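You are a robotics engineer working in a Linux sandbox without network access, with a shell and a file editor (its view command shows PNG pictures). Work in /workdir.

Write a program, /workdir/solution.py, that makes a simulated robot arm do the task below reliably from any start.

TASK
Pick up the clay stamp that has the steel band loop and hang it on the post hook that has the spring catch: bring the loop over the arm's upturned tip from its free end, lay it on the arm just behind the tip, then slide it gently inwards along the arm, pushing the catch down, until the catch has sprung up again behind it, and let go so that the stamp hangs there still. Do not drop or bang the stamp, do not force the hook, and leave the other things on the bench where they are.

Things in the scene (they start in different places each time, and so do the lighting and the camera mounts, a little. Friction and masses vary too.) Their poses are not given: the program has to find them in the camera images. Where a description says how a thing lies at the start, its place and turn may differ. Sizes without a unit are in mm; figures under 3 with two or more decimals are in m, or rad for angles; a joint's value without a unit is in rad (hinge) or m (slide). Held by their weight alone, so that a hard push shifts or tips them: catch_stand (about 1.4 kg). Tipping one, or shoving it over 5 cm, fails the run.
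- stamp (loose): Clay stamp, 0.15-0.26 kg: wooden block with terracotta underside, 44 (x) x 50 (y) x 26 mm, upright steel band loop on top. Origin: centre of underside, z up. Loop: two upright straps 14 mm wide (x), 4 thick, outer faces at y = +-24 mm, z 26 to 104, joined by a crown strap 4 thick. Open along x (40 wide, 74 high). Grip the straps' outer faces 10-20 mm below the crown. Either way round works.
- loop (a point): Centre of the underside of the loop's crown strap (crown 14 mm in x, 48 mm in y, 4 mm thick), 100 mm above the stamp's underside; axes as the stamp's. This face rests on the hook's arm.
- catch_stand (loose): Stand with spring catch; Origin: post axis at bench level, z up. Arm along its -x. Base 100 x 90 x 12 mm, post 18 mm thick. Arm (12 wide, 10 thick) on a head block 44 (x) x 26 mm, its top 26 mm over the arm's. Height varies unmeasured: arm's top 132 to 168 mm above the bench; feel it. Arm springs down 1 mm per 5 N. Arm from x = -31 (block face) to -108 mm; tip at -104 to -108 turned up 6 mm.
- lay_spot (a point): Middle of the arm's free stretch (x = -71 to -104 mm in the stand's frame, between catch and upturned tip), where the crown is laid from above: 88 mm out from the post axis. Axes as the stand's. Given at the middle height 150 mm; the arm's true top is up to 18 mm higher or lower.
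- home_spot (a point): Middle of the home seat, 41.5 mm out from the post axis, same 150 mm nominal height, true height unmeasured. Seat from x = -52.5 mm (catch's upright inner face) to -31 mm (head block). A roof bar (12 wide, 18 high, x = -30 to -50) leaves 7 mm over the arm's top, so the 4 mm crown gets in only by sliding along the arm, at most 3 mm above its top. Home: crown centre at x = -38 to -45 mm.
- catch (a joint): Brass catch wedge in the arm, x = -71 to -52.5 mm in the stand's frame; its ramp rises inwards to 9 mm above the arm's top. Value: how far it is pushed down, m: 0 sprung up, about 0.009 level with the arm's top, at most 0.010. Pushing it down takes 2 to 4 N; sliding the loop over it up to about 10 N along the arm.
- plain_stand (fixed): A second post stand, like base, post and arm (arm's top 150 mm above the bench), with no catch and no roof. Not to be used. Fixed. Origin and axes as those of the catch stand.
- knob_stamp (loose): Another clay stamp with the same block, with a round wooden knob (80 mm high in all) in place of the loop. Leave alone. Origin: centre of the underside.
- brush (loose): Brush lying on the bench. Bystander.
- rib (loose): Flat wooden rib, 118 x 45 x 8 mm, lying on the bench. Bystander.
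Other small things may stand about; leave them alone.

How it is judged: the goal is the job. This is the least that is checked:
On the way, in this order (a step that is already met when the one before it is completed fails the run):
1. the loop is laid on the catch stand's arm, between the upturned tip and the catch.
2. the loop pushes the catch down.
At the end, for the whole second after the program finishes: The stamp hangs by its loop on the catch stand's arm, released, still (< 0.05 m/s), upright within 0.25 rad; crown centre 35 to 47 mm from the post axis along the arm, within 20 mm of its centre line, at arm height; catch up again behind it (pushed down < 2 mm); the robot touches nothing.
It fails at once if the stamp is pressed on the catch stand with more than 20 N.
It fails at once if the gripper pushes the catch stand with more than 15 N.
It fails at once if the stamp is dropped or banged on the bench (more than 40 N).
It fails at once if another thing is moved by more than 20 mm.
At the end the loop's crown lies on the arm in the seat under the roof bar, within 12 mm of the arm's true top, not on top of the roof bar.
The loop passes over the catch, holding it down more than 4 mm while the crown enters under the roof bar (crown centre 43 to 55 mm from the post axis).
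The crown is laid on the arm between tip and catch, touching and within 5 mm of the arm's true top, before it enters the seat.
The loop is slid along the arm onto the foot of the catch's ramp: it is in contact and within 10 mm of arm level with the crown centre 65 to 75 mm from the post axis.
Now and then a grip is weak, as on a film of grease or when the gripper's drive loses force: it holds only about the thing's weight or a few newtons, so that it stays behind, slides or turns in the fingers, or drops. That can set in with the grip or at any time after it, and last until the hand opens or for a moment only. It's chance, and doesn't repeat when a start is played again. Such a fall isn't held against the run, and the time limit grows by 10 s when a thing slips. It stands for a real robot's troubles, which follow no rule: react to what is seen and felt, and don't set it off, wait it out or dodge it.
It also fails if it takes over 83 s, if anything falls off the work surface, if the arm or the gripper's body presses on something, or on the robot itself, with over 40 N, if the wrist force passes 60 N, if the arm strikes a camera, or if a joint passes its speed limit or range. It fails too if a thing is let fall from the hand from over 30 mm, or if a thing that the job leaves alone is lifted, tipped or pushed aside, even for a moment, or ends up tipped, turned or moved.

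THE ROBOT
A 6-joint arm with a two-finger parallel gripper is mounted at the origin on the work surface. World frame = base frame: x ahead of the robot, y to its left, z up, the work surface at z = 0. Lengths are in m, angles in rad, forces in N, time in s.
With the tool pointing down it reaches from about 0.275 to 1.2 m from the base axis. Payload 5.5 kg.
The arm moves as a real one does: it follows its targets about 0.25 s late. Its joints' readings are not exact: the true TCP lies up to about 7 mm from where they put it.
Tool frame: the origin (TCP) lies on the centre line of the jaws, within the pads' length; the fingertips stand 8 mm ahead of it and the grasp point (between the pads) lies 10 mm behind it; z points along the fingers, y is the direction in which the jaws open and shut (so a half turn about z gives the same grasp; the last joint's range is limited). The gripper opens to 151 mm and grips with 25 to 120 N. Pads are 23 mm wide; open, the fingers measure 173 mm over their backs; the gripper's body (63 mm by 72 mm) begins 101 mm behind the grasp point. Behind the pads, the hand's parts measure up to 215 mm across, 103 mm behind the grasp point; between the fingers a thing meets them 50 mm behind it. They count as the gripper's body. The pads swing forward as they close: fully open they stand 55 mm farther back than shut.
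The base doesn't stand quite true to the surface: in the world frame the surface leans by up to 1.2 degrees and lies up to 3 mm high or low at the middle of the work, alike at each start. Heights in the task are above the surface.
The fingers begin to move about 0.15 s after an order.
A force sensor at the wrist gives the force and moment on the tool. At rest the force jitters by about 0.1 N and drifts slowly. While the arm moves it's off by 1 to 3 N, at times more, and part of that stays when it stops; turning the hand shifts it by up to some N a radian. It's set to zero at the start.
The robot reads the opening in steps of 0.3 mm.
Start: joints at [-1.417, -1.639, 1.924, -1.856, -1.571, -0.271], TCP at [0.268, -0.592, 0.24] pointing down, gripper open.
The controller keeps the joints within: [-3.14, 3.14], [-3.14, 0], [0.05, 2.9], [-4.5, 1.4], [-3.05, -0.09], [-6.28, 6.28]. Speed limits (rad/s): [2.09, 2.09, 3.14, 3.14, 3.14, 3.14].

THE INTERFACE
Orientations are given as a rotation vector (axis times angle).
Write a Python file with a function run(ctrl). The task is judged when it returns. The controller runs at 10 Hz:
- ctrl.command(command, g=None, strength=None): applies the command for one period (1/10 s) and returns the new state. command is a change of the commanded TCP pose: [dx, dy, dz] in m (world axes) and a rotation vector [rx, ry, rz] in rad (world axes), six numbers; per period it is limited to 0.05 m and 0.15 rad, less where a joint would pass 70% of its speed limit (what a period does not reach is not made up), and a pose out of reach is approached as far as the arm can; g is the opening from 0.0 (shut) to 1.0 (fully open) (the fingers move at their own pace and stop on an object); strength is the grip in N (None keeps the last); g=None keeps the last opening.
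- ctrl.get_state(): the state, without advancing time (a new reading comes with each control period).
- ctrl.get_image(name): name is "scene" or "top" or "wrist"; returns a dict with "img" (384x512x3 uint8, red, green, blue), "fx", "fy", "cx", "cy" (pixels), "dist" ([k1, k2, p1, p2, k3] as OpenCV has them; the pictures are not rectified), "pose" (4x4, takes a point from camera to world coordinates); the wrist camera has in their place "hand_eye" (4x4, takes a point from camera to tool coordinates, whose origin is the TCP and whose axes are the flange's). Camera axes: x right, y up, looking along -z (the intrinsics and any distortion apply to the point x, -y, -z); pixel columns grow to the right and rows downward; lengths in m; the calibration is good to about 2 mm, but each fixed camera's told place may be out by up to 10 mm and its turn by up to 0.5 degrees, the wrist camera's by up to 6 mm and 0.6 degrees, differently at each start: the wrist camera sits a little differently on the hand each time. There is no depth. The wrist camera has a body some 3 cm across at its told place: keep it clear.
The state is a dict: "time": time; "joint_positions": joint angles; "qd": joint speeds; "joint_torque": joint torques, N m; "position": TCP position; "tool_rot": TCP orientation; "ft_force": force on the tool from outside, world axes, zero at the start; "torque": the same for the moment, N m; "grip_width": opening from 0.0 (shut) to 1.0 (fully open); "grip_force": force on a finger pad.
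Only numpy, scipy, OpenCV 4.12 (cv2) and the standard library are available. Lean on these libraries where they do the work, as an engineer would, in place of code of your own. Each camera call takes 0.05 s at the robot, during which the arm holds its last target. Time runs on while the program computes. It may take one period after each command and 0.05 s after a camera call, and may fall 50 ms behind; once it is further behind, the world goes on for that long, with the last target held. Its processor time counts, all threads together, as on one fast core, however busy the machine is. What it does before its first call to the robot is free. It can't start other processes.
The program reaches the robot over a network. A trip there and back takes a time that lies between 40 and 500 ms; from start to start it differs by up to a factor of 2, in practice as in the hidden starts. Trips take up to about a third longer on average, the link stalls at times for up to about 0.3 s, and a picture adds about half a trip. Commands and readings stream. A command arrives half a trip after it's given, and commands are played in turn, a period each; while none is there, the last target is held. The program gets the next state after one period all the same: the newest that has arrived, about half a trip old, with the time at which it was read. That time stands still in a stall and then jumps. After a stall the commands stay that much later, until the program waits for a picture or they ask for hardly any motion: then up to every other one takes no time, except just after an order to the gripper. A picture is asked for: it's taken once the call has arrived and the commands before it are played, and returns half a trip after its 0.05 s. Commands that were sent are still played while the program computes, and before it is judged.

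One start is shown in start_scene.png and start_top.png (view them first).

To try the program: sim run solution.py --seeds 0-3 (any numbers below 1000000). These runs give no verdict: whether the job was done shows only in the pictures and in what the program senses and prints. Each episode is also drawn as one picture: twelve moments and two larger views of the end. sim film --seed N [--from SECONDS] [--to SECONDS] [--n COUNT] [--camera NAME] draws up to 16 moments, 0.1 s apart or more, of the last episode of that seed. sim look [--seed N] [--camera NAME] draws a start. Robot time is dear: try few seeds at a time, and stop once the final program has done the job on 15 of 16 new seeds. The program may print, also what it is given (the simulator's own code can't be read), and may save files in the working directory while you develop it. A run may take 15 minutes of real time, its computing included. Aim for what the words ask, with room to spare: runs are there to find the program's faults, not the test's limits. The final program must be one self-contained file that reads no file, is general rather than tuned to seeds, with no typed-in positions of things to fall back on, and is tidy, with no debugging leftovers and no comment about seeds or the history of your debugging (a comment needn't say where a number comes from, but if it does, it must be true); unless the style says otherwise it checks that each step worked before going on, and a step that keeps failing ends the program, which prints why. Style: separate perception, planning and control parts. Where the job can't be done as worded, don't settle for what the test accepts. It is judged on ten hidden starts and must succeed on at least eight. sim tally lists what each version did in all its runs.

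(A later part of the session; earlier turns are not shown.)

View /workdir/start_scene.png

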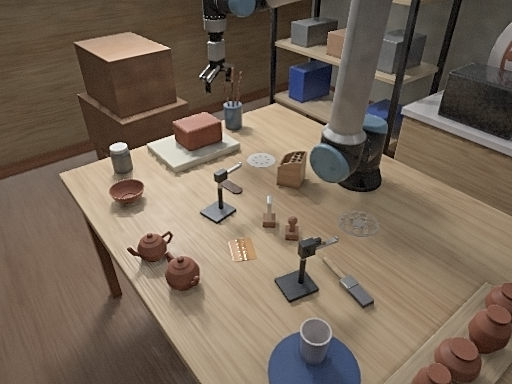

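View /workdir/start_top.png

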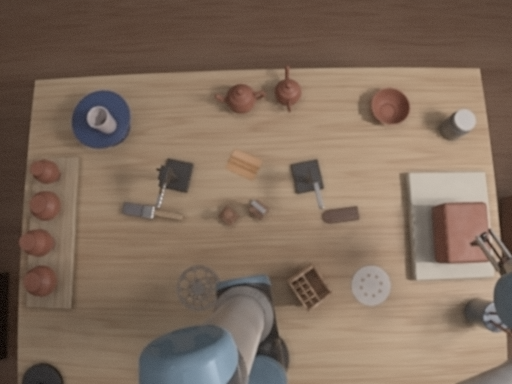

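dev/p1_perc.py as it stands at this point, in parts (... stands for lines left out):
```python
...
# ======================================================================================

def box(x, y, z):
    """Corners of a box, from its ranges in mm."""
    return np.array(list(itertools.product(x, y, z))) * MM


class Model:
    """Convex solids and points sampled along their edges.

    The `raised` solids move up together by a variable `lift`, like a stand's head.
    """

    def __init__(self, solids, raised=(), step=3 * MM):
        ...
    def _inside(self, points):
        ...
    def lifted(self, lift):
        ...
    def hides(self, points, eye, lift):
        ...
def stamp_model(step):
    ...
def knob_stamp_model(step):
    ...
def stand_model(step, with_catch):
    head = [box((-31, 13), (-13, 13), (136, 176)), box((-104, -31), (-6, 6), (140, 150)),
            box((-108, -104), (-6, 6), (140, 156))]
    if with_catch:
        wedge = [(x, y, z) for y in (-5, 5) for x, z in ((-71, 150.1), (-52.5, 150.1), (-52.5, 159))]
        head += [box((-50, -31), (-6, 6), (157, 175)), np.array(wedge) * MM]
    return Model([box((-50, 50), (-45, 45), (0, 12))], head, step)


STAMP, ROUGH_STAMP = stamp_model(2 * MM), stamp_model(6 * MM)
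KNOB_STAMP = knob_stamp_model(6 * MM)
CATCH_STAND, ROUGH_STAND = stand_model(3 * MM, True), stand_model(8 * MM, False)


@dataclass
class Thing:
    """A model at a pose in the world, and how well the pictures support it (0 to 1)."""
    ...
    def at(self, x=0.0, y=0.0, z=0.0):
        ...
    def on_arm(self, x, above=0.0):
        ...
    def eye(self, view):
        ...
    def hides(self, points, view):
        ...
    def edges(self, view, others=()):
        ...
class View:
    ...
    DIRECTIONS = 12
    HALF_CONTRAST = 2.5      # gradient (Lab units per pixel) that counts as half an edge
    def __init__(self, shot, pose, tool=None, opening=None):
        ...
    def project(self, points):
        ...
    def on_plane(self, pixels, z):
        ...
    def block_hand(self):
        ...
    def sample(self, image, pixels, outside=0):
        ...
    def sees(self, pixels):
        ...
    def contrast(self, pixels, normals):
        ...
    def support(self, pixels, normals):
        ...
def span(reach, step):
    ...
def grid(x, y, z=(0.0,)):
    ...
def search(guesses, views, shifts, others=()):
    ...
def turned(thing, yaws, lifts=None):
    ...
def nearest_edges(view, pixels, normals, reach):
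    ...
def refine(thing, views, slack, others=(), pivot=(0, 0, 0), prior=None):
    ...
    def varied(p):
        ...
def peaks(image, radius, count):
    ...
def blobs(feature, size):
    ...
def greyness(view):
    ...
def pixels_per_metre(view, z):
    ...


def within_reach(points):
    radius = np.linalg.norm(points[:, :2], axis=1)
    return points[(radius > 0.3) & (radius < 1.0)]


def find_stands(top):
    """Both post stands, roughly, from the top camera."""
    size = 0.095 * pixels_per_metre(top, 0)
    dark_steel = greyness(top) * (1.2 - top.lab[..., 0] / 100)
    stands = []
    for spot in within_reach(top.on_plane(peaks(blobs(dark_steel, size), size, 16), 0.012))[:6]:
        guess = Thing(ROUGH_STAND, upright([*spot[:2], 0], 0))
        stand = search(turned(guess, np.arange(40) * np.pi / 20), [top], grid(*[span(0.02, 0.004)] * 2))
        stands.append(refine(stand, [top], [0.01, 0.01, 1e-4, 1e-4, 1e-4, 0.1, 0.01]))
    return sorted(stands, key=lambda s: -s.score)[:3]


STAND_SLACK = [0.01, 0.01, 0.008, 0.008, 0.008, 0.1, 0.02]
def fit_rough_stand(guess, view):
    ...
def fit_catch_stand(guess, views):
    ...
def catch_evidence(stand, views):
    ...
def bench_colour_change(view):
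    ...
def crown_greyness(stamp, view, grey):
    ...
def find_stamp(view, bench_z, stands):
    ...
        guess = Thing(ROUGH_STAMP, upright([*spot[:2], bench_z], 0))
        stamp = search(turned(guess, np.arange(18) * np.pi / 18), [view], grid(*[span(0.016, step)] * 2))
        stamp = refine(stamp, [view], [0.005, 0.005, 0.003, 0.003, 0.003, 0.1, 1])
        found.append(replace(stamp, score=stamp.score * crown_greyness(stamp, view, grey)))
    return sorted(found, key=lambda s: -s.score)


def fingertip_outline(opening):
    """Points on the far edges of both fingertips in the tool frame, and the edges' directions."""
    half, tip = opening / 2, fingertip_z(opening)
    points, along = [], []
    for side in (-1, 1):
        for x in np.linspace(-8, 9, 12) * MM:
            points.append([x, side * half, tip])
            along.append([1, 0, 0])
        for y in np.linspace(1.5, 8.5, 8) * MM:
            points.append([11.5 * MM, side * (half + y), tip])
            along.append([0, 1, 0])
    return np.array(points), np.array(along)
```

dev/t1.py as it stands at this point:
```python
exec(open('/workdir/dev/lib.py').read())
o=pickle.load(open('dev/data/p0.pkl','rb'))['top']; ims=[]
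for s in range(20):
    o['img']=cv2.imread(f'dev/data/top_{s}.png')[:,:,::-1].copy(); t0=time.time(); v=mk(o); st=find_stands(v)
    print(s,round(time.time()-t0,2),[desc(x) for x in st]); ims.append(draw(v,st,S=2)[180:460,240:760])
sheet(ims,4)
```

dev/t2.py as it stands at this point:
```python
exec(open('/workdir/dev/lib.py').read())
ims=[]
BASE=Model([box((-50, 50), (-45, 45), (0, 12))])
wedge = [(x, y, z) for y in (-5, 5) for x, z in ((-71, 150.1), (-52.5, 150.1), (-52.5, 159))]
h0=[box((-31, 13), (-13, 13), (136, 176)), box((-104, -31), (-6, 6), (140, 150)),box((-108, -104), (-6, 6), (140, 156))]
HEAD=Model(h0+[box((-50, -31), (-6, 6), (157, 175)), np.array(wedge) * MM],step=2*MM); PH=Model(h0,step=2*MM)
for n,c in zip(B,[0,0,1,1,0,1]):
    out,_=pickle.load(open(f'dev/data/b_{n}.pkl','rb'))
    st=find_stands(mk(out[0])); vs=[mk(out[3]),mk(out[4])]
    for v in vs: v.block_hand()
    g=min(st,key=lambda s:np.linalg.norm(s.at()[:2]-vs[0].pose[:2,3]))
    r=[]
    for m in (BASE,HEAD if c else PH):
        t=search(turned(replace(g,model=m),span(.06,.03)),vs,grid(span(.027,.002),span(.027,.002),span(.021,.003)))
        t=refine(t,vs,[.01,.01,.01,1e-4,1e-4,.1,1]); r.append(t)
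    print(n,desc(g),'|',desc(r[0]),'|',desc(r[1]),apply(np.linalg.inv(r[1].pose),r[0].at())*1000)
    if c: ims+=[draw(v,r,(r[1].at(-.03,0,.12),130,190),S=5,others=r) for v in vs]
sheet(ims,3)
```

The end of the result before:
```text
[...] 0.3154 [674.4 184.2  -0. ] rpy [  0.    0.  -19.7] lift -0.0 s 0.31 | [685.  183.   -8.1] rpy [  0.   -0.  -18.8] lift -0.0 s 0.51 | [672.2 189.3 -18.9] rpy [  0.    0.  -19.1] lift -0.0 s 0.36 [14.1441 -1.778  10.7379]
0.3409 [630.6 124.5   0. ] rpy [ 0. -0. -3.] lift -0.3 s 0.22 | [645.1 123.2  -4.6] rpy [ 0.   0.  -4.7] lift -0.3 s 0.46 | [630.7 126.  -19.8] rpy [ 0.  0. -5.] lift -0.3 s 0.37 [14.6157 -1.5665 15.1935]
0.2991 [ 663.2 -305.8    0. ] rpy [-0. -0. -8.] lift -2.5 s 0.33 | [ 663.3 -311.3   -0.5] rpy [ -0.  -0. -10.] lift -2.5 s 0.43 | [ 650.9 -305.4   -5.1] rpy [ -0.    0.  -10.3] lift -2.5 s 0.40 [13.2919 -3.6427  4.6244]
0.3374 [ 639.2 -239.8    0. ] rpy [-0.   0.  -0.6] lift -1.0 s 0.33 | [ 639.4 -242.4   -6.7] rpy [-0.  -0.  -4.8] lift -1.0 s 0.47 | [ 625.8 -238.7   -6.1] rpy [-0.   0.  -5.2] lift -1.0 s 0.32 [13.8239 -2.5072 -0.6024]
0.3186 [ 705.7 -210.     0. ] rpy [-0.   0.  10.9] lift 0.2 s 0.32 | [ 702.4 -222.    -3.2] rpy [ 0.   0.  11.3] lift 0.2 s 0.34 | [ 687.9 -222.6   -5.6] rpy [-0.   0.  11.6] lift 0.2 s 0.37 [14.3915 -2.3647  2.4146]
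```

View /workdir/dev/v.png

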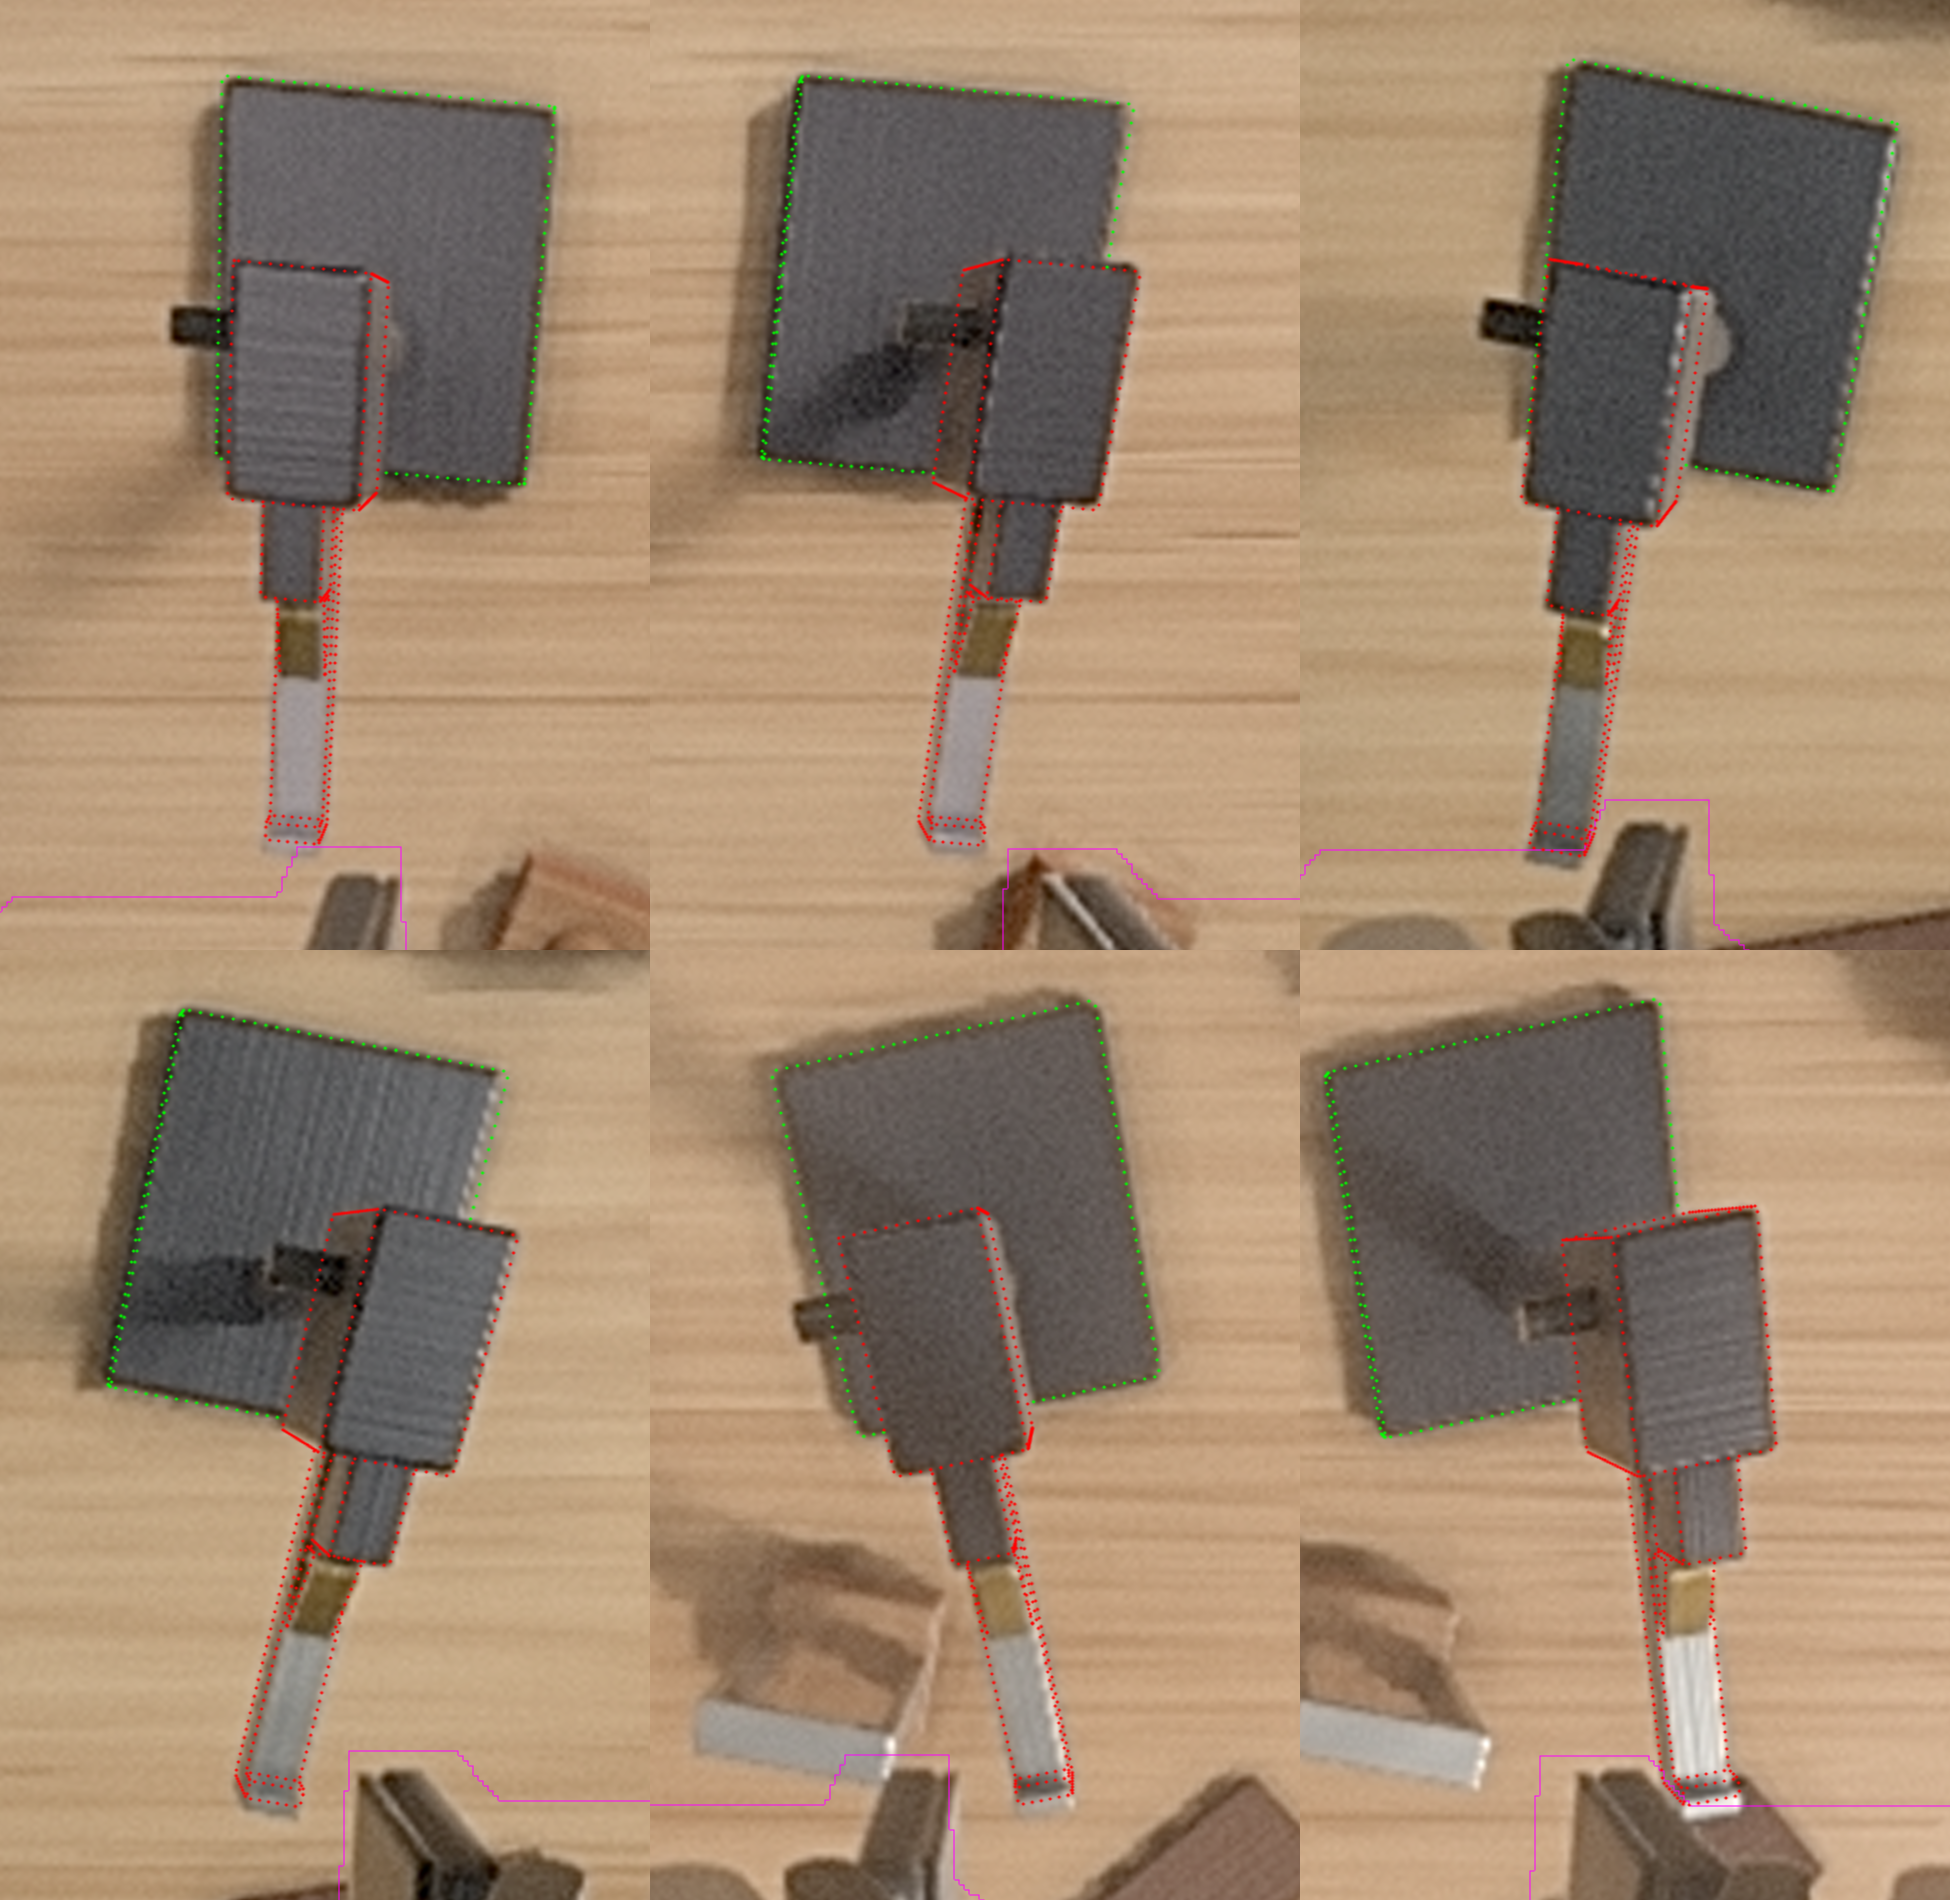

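```bash
cd /workdir; python3 - <<'E'
import re
s=open('dev/p1_perc.py').read()
s=s.replace('''            box((-108, -104), (-6, 6), (140, 156))]
    if with_catch:
        wedge = [(x, y, z) for y in (-5, 5) for x, z in ((-71, 150.1), (-52.5, 150.1), (-52.5, 159))]
        head += [box((-50, -31), (-6, 6), (157, 175)), np.array(wedge) * MM]
    return Model([box((-50, 50), (-45, 45), (0, 12))], head, step)
''','''            prism(6, [(-104, 140), (-108, 140), (-110, 156), (-106, 156), (-104, 150)])]
    if with_catch:
        head += [box((-50, -31), (-6, 6), (157, 175)),
                 prism(5, [(-71, 150.5), (-52.5, 150.5), (-52.5, 159)])]
    return Model([box((-36, 64), (-45, 45), (0, 12))], head, step)


def fingertip_model():
    """The ends of the fully open fingers, in the tool frame."""
    half, tip = MAX_OPENING / 2 / MM, fingertip_z(MAX_OPENING) / MM
    model = Model([box((-11.5, 11.5), (side * half, side * (half + 10)), (tip - 30, tip))
                   for side in (-1, 1)], step=1.5 * MM)
    model.weight = np.where(model.points[:, 2] > (tip - 0.1) * MM, 1.0, 0.0)
    return model
''')
s=s.replace('''class Model:''','''def prism(half_width, outline):
    """Corners of an (x, z) outline drawn out along y, in mm."""
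    return np.array([(x, y, z) for y in (-half_width, half_width) for x, z in outline]) * MM


class Model:''')
s=s.replace("KNOB_STAMP = knob","FINGERTIPS = fingertip_model()\nKNOB_STAMP = knob")
s=s[:s.index('def fingertip_outline')]+'''def calibrate_hand_eye(told, views):
    """Corrects the wrist camera's told mount by where the open fingertips appear.

    The views must be posed in the tool frame.
    """
    tips = search([Thing(FINGERTIPS, np.eye(4))], views, grid(*[span(0.009, 0.00075)] * 2, span(0.008, 0.001)))
    tips = refine(tips, views, [0.005, 0.005, 0.005, 1e-4, 1e-4, 0.005, 1], pivot=(0, 0, -0.047))
    return np.linalg.inv(tips.pose) @ told, tips
'''
s=s.replace('''        stands.append(refine(stand, [top], [0.01, 0.01, 1e-4, 1e-4, 1e-4, 0.1, 0.01]))
''','''        stand = refine(stand, [top], [0.01, 0.01, 1e-4, 1e-4, 1e-4, 0.1, 0.01])
        plate, around = (top.sample(dark_steel, top.project(apply(stand.pose, outline + [0.014, 0, 0.012])))
                         for outline in (0.03 * SQUARE, 0.07 * SQUARE))
        stands.append(replace(stand, score=stand.score * (plate.mean() - 2 * around.mean())))
''').replace("def find_stands(","SQUARE = np.array([p for p in grid(span(1, 0.25), span(1, 0.25)) if abs(p).max() == 1])\n\n\ndef find_stands(")
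s=s.replace('guess = Thing(ROUGH_STAND, upright([*spot[:2], 0], 0))\n        stand = search(turned(guess, np.arange(40) * np.pi / 20), [top], grid(*[span(0.02, 0.004)] * 2))','guess = Thing(ROUGH_STAND, upright([*spot[:2], 0], 0))\n        stand = search(turned(guess, np.arange(40) * np.pi / 20), [top], grid(*[span(0.028, 0.004)] * 2))')
open('dev/p1_perc.py','w').write(s)
E
OMP_NUM_THREADS=1 python3 dev/t1.py | sed 's/rpy [^]]*]//g'
cat > dev/t3.py <<'E'
exec(open('/workdir/dev/lib.py').read())
ims=[];ims2=[]
for n in B:
    out,_=pickle.load(open(f'dev/data/b_{n}.pkl','rb'))
    he=out[1]['hand_eye']; vs=[mk(o) for o in out[1:3]]
    for v in vs: v.pose=he
    t0=time.time(); he2,tips=calibrate_hand_eye(he,vs); print(n,desc(tips),time.time()-t0,[desc(calibrate_hand_eye(he,[v])[1]) for v in vs])
    ims+=[draw(v,[tips],(tips.at(0,y,-.05),60,50),S=8) for v in vs for y in (-.08,.08)]
    st=find_stands(mk(out[0]))[:2]
    v=mk(out[2],he2); v.block_hand(); t0=time.time()
    st=[fit_rough_stand(s,v) for s in st]; print('   ',[(desc(s),round(catch_evidence(s,[v]))) for s in st],time.time()-t0)
    t0=time.time(); f=find_stamp(v,-0.003,st); print('   ',[desc(s) for s in f[:3]],time.time()-t0)
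    ims2.append(draw(v,f[:1]+st,S=2)[100:600])
    vs=[mk(o,he2) for o in out[3:5]]
    for v in vs: v.block_hand()
    g=min(st,key=lambda s:np.linalg.norm(s.at()[:2]-vs[0].pose[:2,3])); t0=time.time()
    s=fit_catch_stand(g,vs); print('   close',desc(s),catch_evidence(s,vs),time.time()-t0)
sheet(ims,4); sheet(ims2,2,'dev/v0.png')
E
OMP_NUM_THREADS=1 python3 dev/t3.py
```

View /workdir/dev/v.png

View /workdir/dev/v0.png

```text
0 0.57 ['[ 630.4 -101.3    0. ]  lift 3.4 s 0.30', '[622.9 304.6   0. ]  lift 3.3 s 0.16', '[-44.9 701.9  -0. ]  lift 1.1 s 0.07']
1 0.41 ['[622.8 201.5  -0. ]  lift 1.4 s 0.27', '[ 619.6 -287.    -0. ]  lift -3.6 s 0.27', '[ 520.4 -696.    -0. ]  lift -0.9 s 0.10']
2 0.45 ['[659.5 179.   -0. ]  lift -2.0 s 0.30', '[ 665.4 -234.5   -0. ]  lift 0.8 s 0.30', '[-46.  712.9  -0. ]  lift 0.0 s 0.17']
3 0.36 ['[ 653.9 -224.6   -0. ]  lift -3.6 s 0.34', '[665.5 208.2  -0. ]  lift -3.1 s 0.33', '[ -3.8 649.5  -0. ]  lift -0.5 s 0.10']
4 0.36 ['[ 564.9 -351.7   -0. ]  lift -0.3 s 0.31', '[590.6 104.1  -0. ]  lift 1.1 s 0.28', '[-34.8 658.4  -0. ]  lift -0.4 s 0.06']
5 0.42 ['[672.1 186.9  -0. ]  lift -1.5 s 0.30', '[ 636.6 -300.7   -0. ]  lift 3.1 s 0.30', '[-49.1 698.8   0. ]  lift 1.0 s 0.06']
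6 0.46 ['[ 641.1 -306.6    0. ]  lift 0.3 s 0.25', '[628. 126.   0.]  lift 2.2 s 0.17', '[-42.  697.1  -0. ]  lift 0.7 s 0.08']
7 0.45 ['[670.4 121.9  -0. ]  lift -2.4 s 0.34', '[ 668.9 -340.3    0. ]  lift 0.0 s 0.25', '[-29.1 667.8  -0. ]  lift 1.2 s 0.09']
8 0.46 ['[ 620.4 -230.2    0. ]  lift 0.1 s 0.35', '[613.4 269.1   0. ]  lift -2.4 s 0.28', '[-32. 698.  -0.]  lift -0.0 s 0.12']
9 0.46 ['[680.5 182.4  -0. ]  lift -2.5 s 0.33', '[ 680.7 -214.1   -0. ]  lift -0.9 s 0.30', '[-66.4 685.2  -0. ]  lift -1.1 s 0.11']
10 0.46 ['[708.6 168.2   0. ]  lift 0.5 s 0.27', '[ 668.8 -283.7   -0. ]  lift 1.8 s 0.27', '[ -9.  670.9  -0. ]  lift 0.1 s 0.06']
11 0.45 ['[ 615.5 -212.7   -0. ]  lift -3.6 s 0.31', '[613.6 199.3  -0. ]  lift 2.5 s 0.30', '[-42.5 639.8   0. ]  lift -0.5 s 0.07']
12 0.36 ['[656.9 309.3   0. ]  lift 0.3 s 0.29', '[ 652.8 -199.4   -0. ]  lift 2.9 s 0.28', '[-43.3 679.   -0. ]  lift -0.0 s 0.07']
13 0.37 ['[575.6 264.8  -0. ]  lift -1.3 s 0.32', '[ 538.2 -177.9   -0. ]  lift -0.2 s 0.25', '[-40.9 677.7  -0. ]  lift 0.2 s 0.10']
14 0.44 ['[680.4 268.3   0. ]  lift -1.8 s 0.32', '[ 658.4 -171.9   -0. ]  lift -2.2 s 0.30', '[-21.8 671.   -0. ]  lift 0.8 s 0.08']
15 0.46 ['[ 612.8 -195.2   -0. ]  lift 1.4 s 0.30', '[629.4 306.3  -0. ]  lift 5.2 s 0.20', '[-16.3 657.8  -0. ]  lift 2.5 s 0.10']
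16 0.47 ['[537.3 137.8  -0. ]  lift 1.1 s 0.31', '[ 547.5 -346.5   -0. ]  lift -0.0 s 0.29', '[-59.4 652.8   0. ]  lift 0.6 s 0.06']
17 0.47 ['[ 591.2 -249.3   -0. ]  lift 0.1 s 0.26', '[634.3 185.2   0. ]  lift 0.9 s 0.19', '[-24.  660.7  -0. ]  lift 0.8 s 0.12']
18 0.46 ['[594.4 153.2  -0. ]  lift 1.8 s 0.30', '[ 608.4 -311.3    0. ]  lift 0.4 s 0.29', '[  7.3 654.1  -0. ]  lift -0.7 s 0.07']
19 0.45 ['[631.  166.7  -0. ]  lift 1.6 s 0.30', '[ 622.2 -300.5    0. ]  lift 1.4 s 0.28', '[-40.  691.6  -0. ]  lift 1.4 s 0.07']
0.3054 [1.  0.3 4.5] rpy [ 0.  -0.  -0.2] lift 0.0 s 0.68 0.2880837917327881 ['[1.1 0.4 4.6] rpy [ 0.  -0.  -0.1] lift 0.0 s 0.68', '[1.1 0.2 4.5] rpy [ 0.  -0.  -0.1] lift 0.0 s 0.65']
    [('[ 580.2 -344.6   -0.4] rpy [  0.   -0.  -13.1] lift -12.6 s 0.45', -16), ('[597.  130.9   0. ] rpy [ -0.    0.  -17.2] lift 1.3 s 0.55', 31)] 0.13671088218688965
    ['[484.2  -3.8  -3. ] rpy [ 0.   0.  -0.3] lift 0.0 s 0.36', '[484.2  -4.8  -3. ] rpy [ 0.   0.  -0.1] lift 0.0 s 0.36', '[484.5  -3.8  -2.7] rpy [ 0.   0.  -0.2] lift 0.0 s 0.36'] 0.3508756160736084
   close [ 577.9 -344.5   -0.4] rpy [ -0.4   0.2 -12.5] lift -11.9 s 0.34 -6.503885269165039 0.15838360786437988
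0.3154 [4.2 1.9 2.6] rpy [-0.  -0.   0.2] lift 0.0 s 0.77 0.23079419136047363 ['[4.1 1.9 2.6] rpy [-0.  -0.   0.1] lift 0.0 s 0.76', '[4.1 1.9 2.6] rpy [-0.   0.   0.1] lift 0.0 s 0.74']
    [('[668.9 192.6   0. ] rpy [ -0.   -0.  -17.1] lift -15.4 s 0.47', -3), ('[ 622.3 -301.2   -0. ] rpy [ -0.    0.  -17.2] lift -18.0 s 0.00', 0)] 0.14769482612609863
    ['[807.1 564.9  -3. ] rpy [ 0.  -0.  49.3] lift 0.0 s 0.25', '[807.6 564.5  -3. ] rpy [ 0.  -0.  48.9] lift 0.0 s 0.24', '[781.1 580.1  -2.7] rpy [-0.   0.  89.6] lift 0.0 s 0.22'] 0.3800184726715088
   close [667.9 190.   -5.8] rpy [ -0.4  -0.1 -19.1] lift -12.1 s 0.38 1.7408809661865234 0.1543750762939453
0.3409 [-0.1  2.  -4.2] rpy [ 0.  -0.  -0.1] lift 0.0 s 0.74 0.2377464771270752 ['[-0.2  2.1 -4.2] rpy [ 0.  -0.  -0.1] lift 0.0 s 0.79', '[-0.1  1.9 -4.3] rpy [ 0. -0. -0.] lift 0.0 s 0.74']
    [('[ 628.7 -275.7    0. ] rpy [ -0.  -0. -10.] lift -18.0 s 0.24', 0), ('[631.2 131.3  -0. ] rpy [-0.   0.  -4.2] lift -15.5 s 0.52', 36)] 0.14448070526123047
    ['[524.4 372.9  -3. ] rpy [  0.    0.  158.7] lift 0.0 s 0.15', '[541.1 410.6  -3. ] rpy [  0.   -0.  159.1] lift 0.0 s 0.15', '[853.4 519.   -2.8] rpy [ 0.   0.  30.8] lift 0.0 s 0.09'] 0.3784639835357666
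   close [630.7 126.2  -5.1] rpy [-0.6  0.1 -5.4] lift -18.7 s 0.45 35.81034469604492 0.16372990608215332
0.2991 [-0.  -1.1 -1.8] rpy [ 0.  -0.  -0.1] lift 0.0 s 0.68 0.23259544372558594 ['[-0.2 -1.  -1.9] rpy [ 0.  -0.  -0.1] lift 0.0 s 0.69', '[ 0.  -1.3 -1.8] rpy [ 0.  -0.  -0.1] lift 0.0 s 0.70']
    [('[667.  156.3  -0.2] rpy [-0.   0.  12.5] lift -3.7 s 0.53', 2), ('[ 651.6 -310.2    0.1] rpy [  0.    0.  -10.8] lift -2.6 s 0.52', 33)] 0.1067342758178711
    ['[ 609.8 -359.4   -2.8] rpy [-0.   0.  89.4] lift 0.0 s 0.19', '[774.  488.1  -3.2] rpy [ 0. -0.  0.] lift 0.0 s 0.14', '[841.7 508.3  -3. ] rpy [ 0.   0.  61.1] lift 0.0 s 0.05'] 0.2991950511932373
   close [ 649.7 -306.8    3.1] rpy [ -0.1   0.1 -10.6] lift -9.9 s 0.46 30.213245391845703 0.1556551456451416
0.3374 [-1.5 -1.3 -1.7] rpy [-0.  -0.   0.2] lift 0.0 s 0.64 0.2701752185821533 ['[-1.1 -1.2 -1.5] rpy [-0. -0.  0.] lift 0.0 s 0.66', '[-1.6 -1.6 -2.1] rpy [-0.   0.   0.1] lift 0.0 s 0.66']
    [('[ 628.2 -243.7    0. ] rpy [-0.   0.  -0.1] lift -14.4 s 0.32', 2), ('[602.4 268.2   0.3] rpy [-0.   0.  11.4] lift 3.5 s 0.46', 36)] 0.1520674228668213
    ['[514.1 193.9  -3. ] rpy [ 0.   0.  31.5] lift 0.0 s 0.35', '[512.9 195.7  -3. ] rpy [-0.   0.  31.3] lift 0.0 s 0.35', '[766.2 513.5  -3.1] rpy [ -0.   -0.  168.2] lift 0.0 s 0.16'] 0.37908506393432617
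   close [ 626.1 -238.7    4.8] rpy [ 0.   0.3 -3.7] lift -18.8 s 0.29 -0.15947914123535156 0.15821528434753418
0.3186 [ 0.5  2.8 -1.6] rpy [ 0. -0. -0.] lift 0.0 s 0.70 0.2312607765197754 ['[ 0.5  2.9 -1.5] rpy [ 0.  0. -0.] lift 0.0 s 0.74', '[ 0.5  2.8 -1.7] rpy [ 0. -0. -0.] lift 0.0 s 0.68']
    [('[ 688.5 -221.9   -0.5] rpy [ 0.  -0.  11.3] lift -4.4 s 0.52', 52), ('[699.3 190.8   0.1] rpy [-0.   0.  16.2] lift 3.1 s 0.46', 1)] 0.13539338111877441
    ['[ 581.  -179.4   -2.8] rpy [  0.    0.  169.1] lift 0.0 s 0.46', '[ 580.9 -179.6   -3. ] rpy [  0.   -0.  169.1] lift 0.0 s 0.46', '[ 640.  -263.5   -3.2] rpy [  0.    0.  109.5] lift 0.0 s 0.08'] 0.359541654586792
   close [ 687.6 -220.3   -0.5] rpy [-0.2 -0.2 11.4] lift -6.2 s 0.37 43.26043701171875 0.1603090763092041
```

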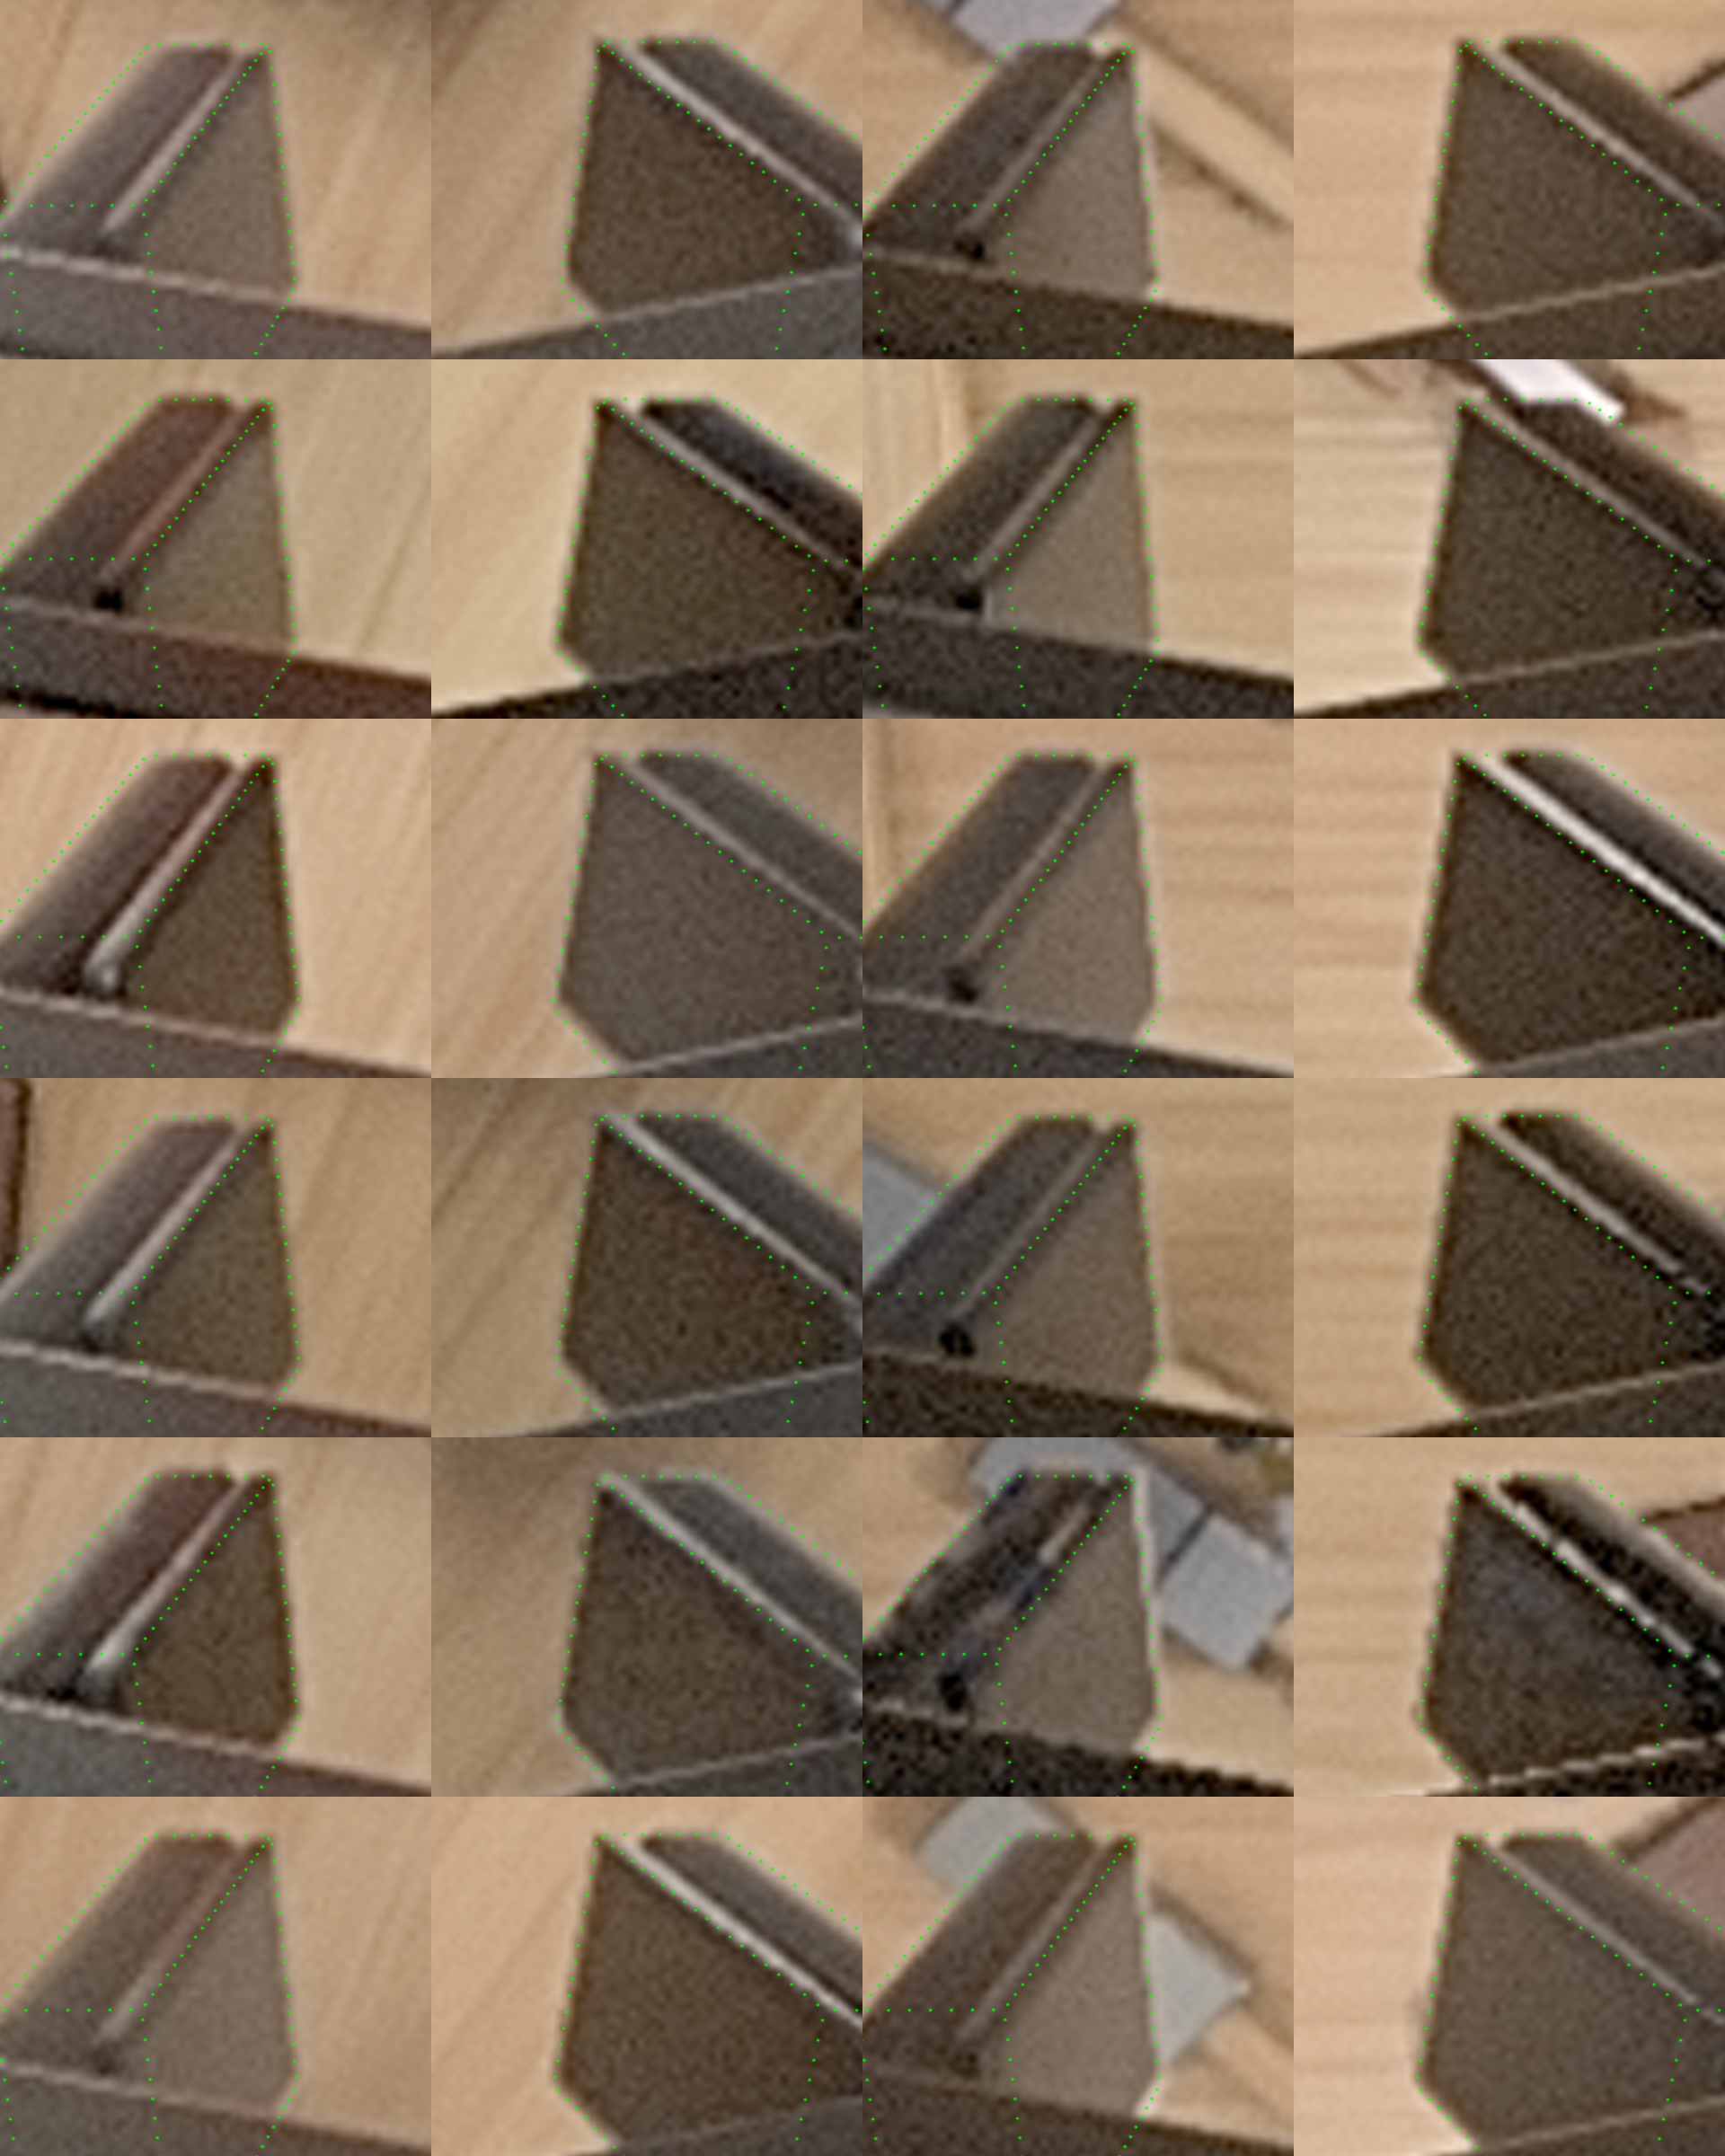

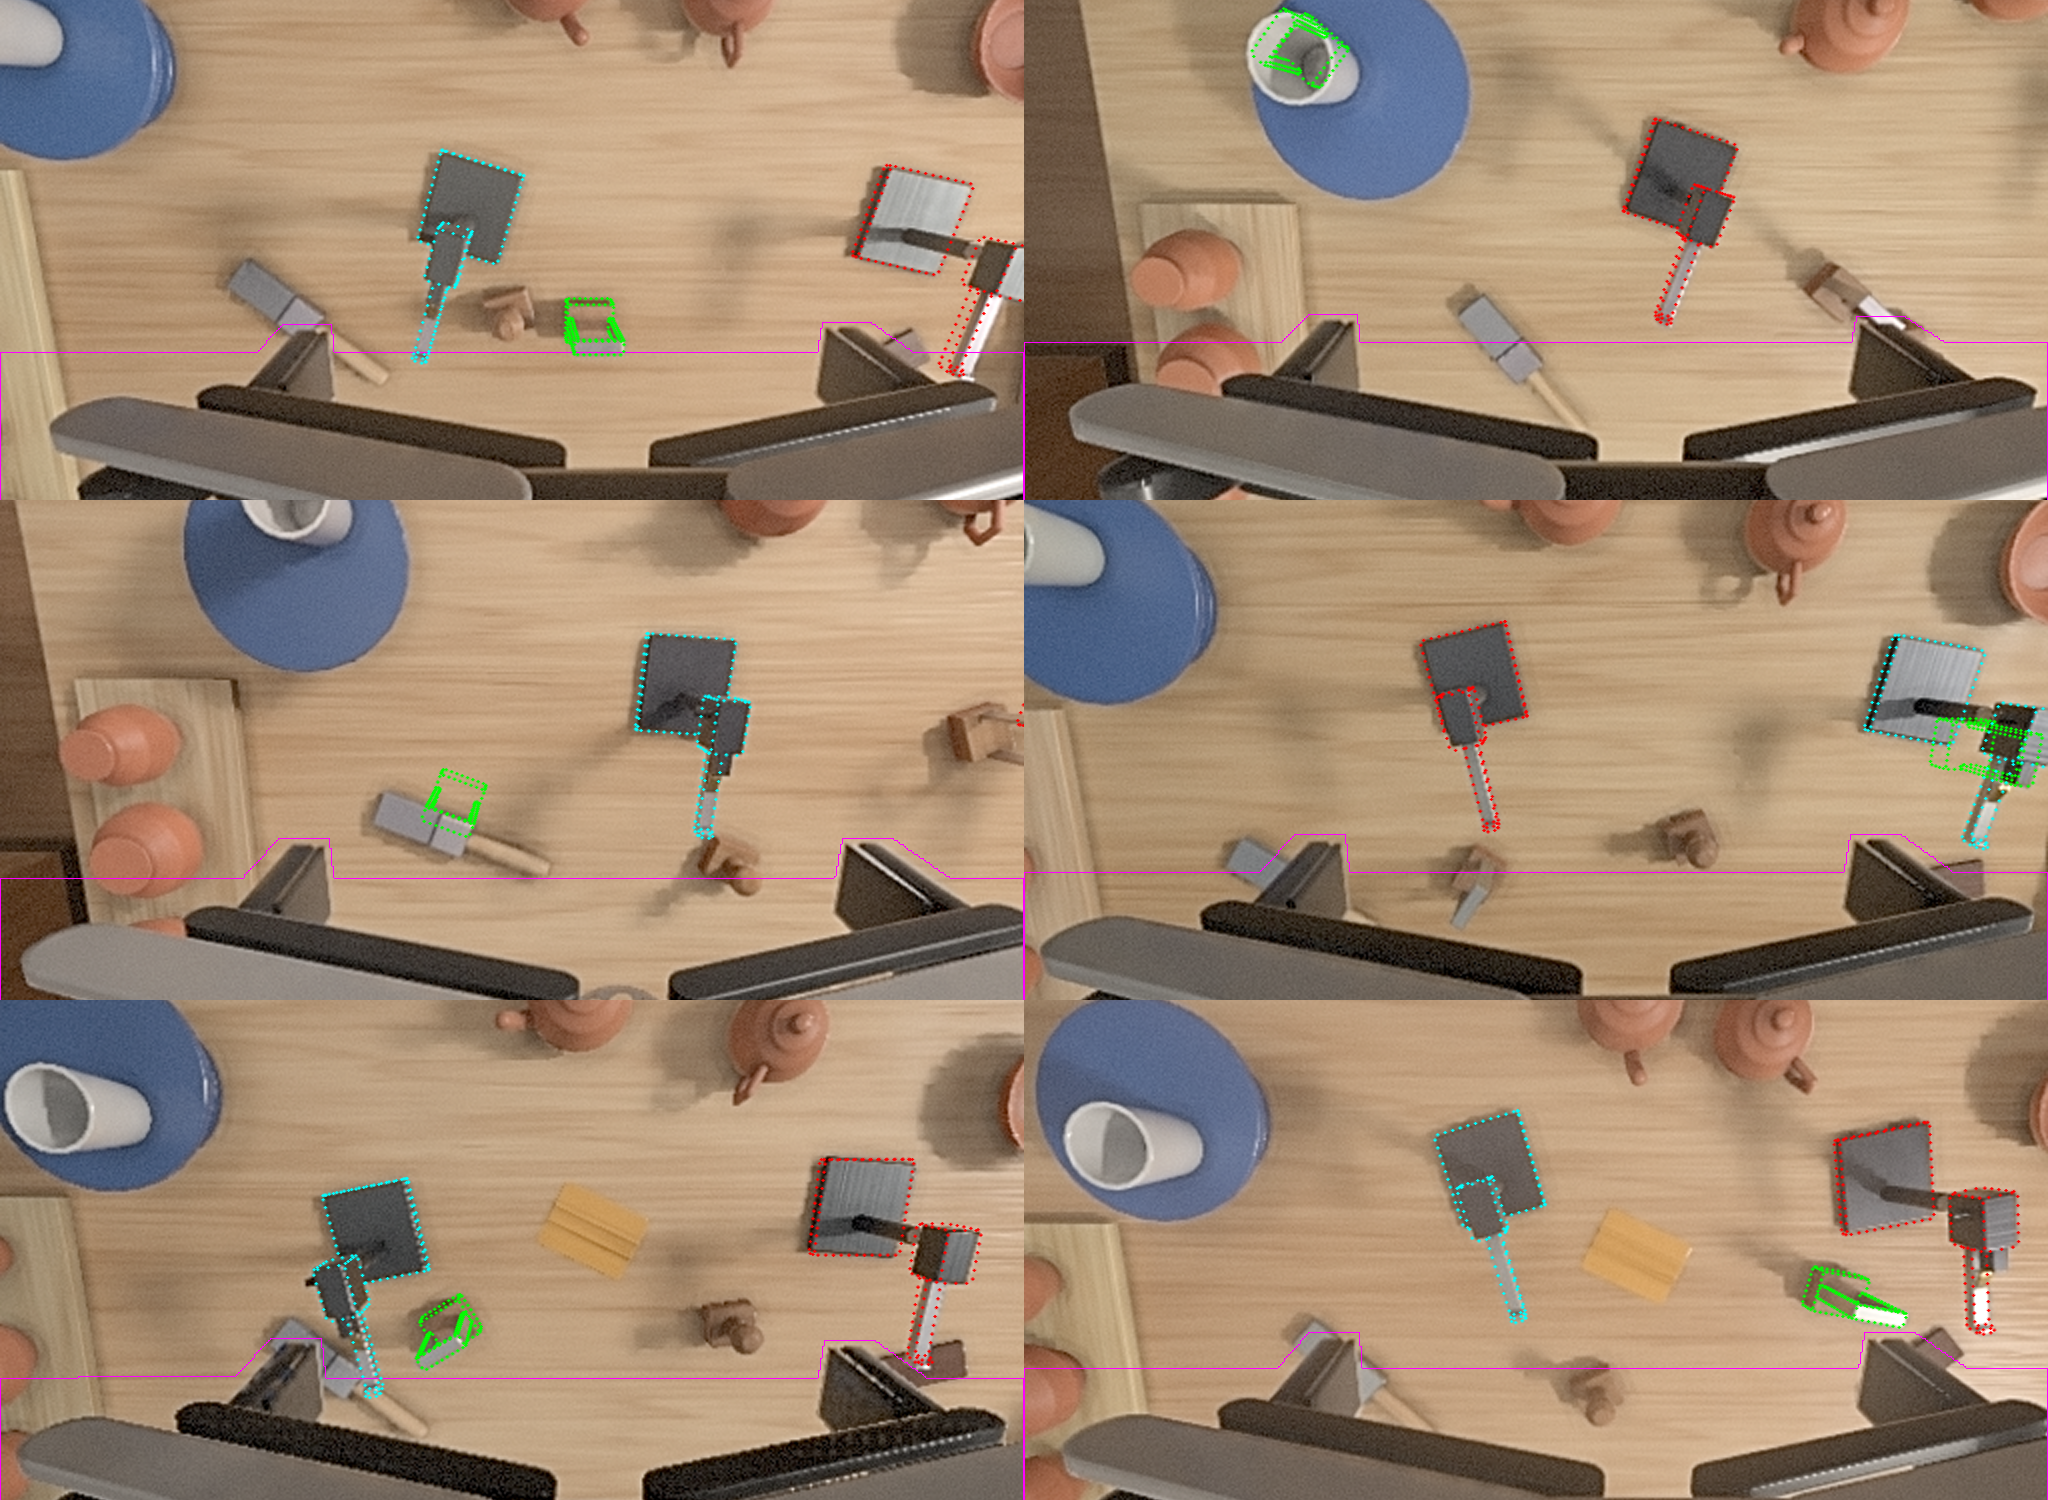

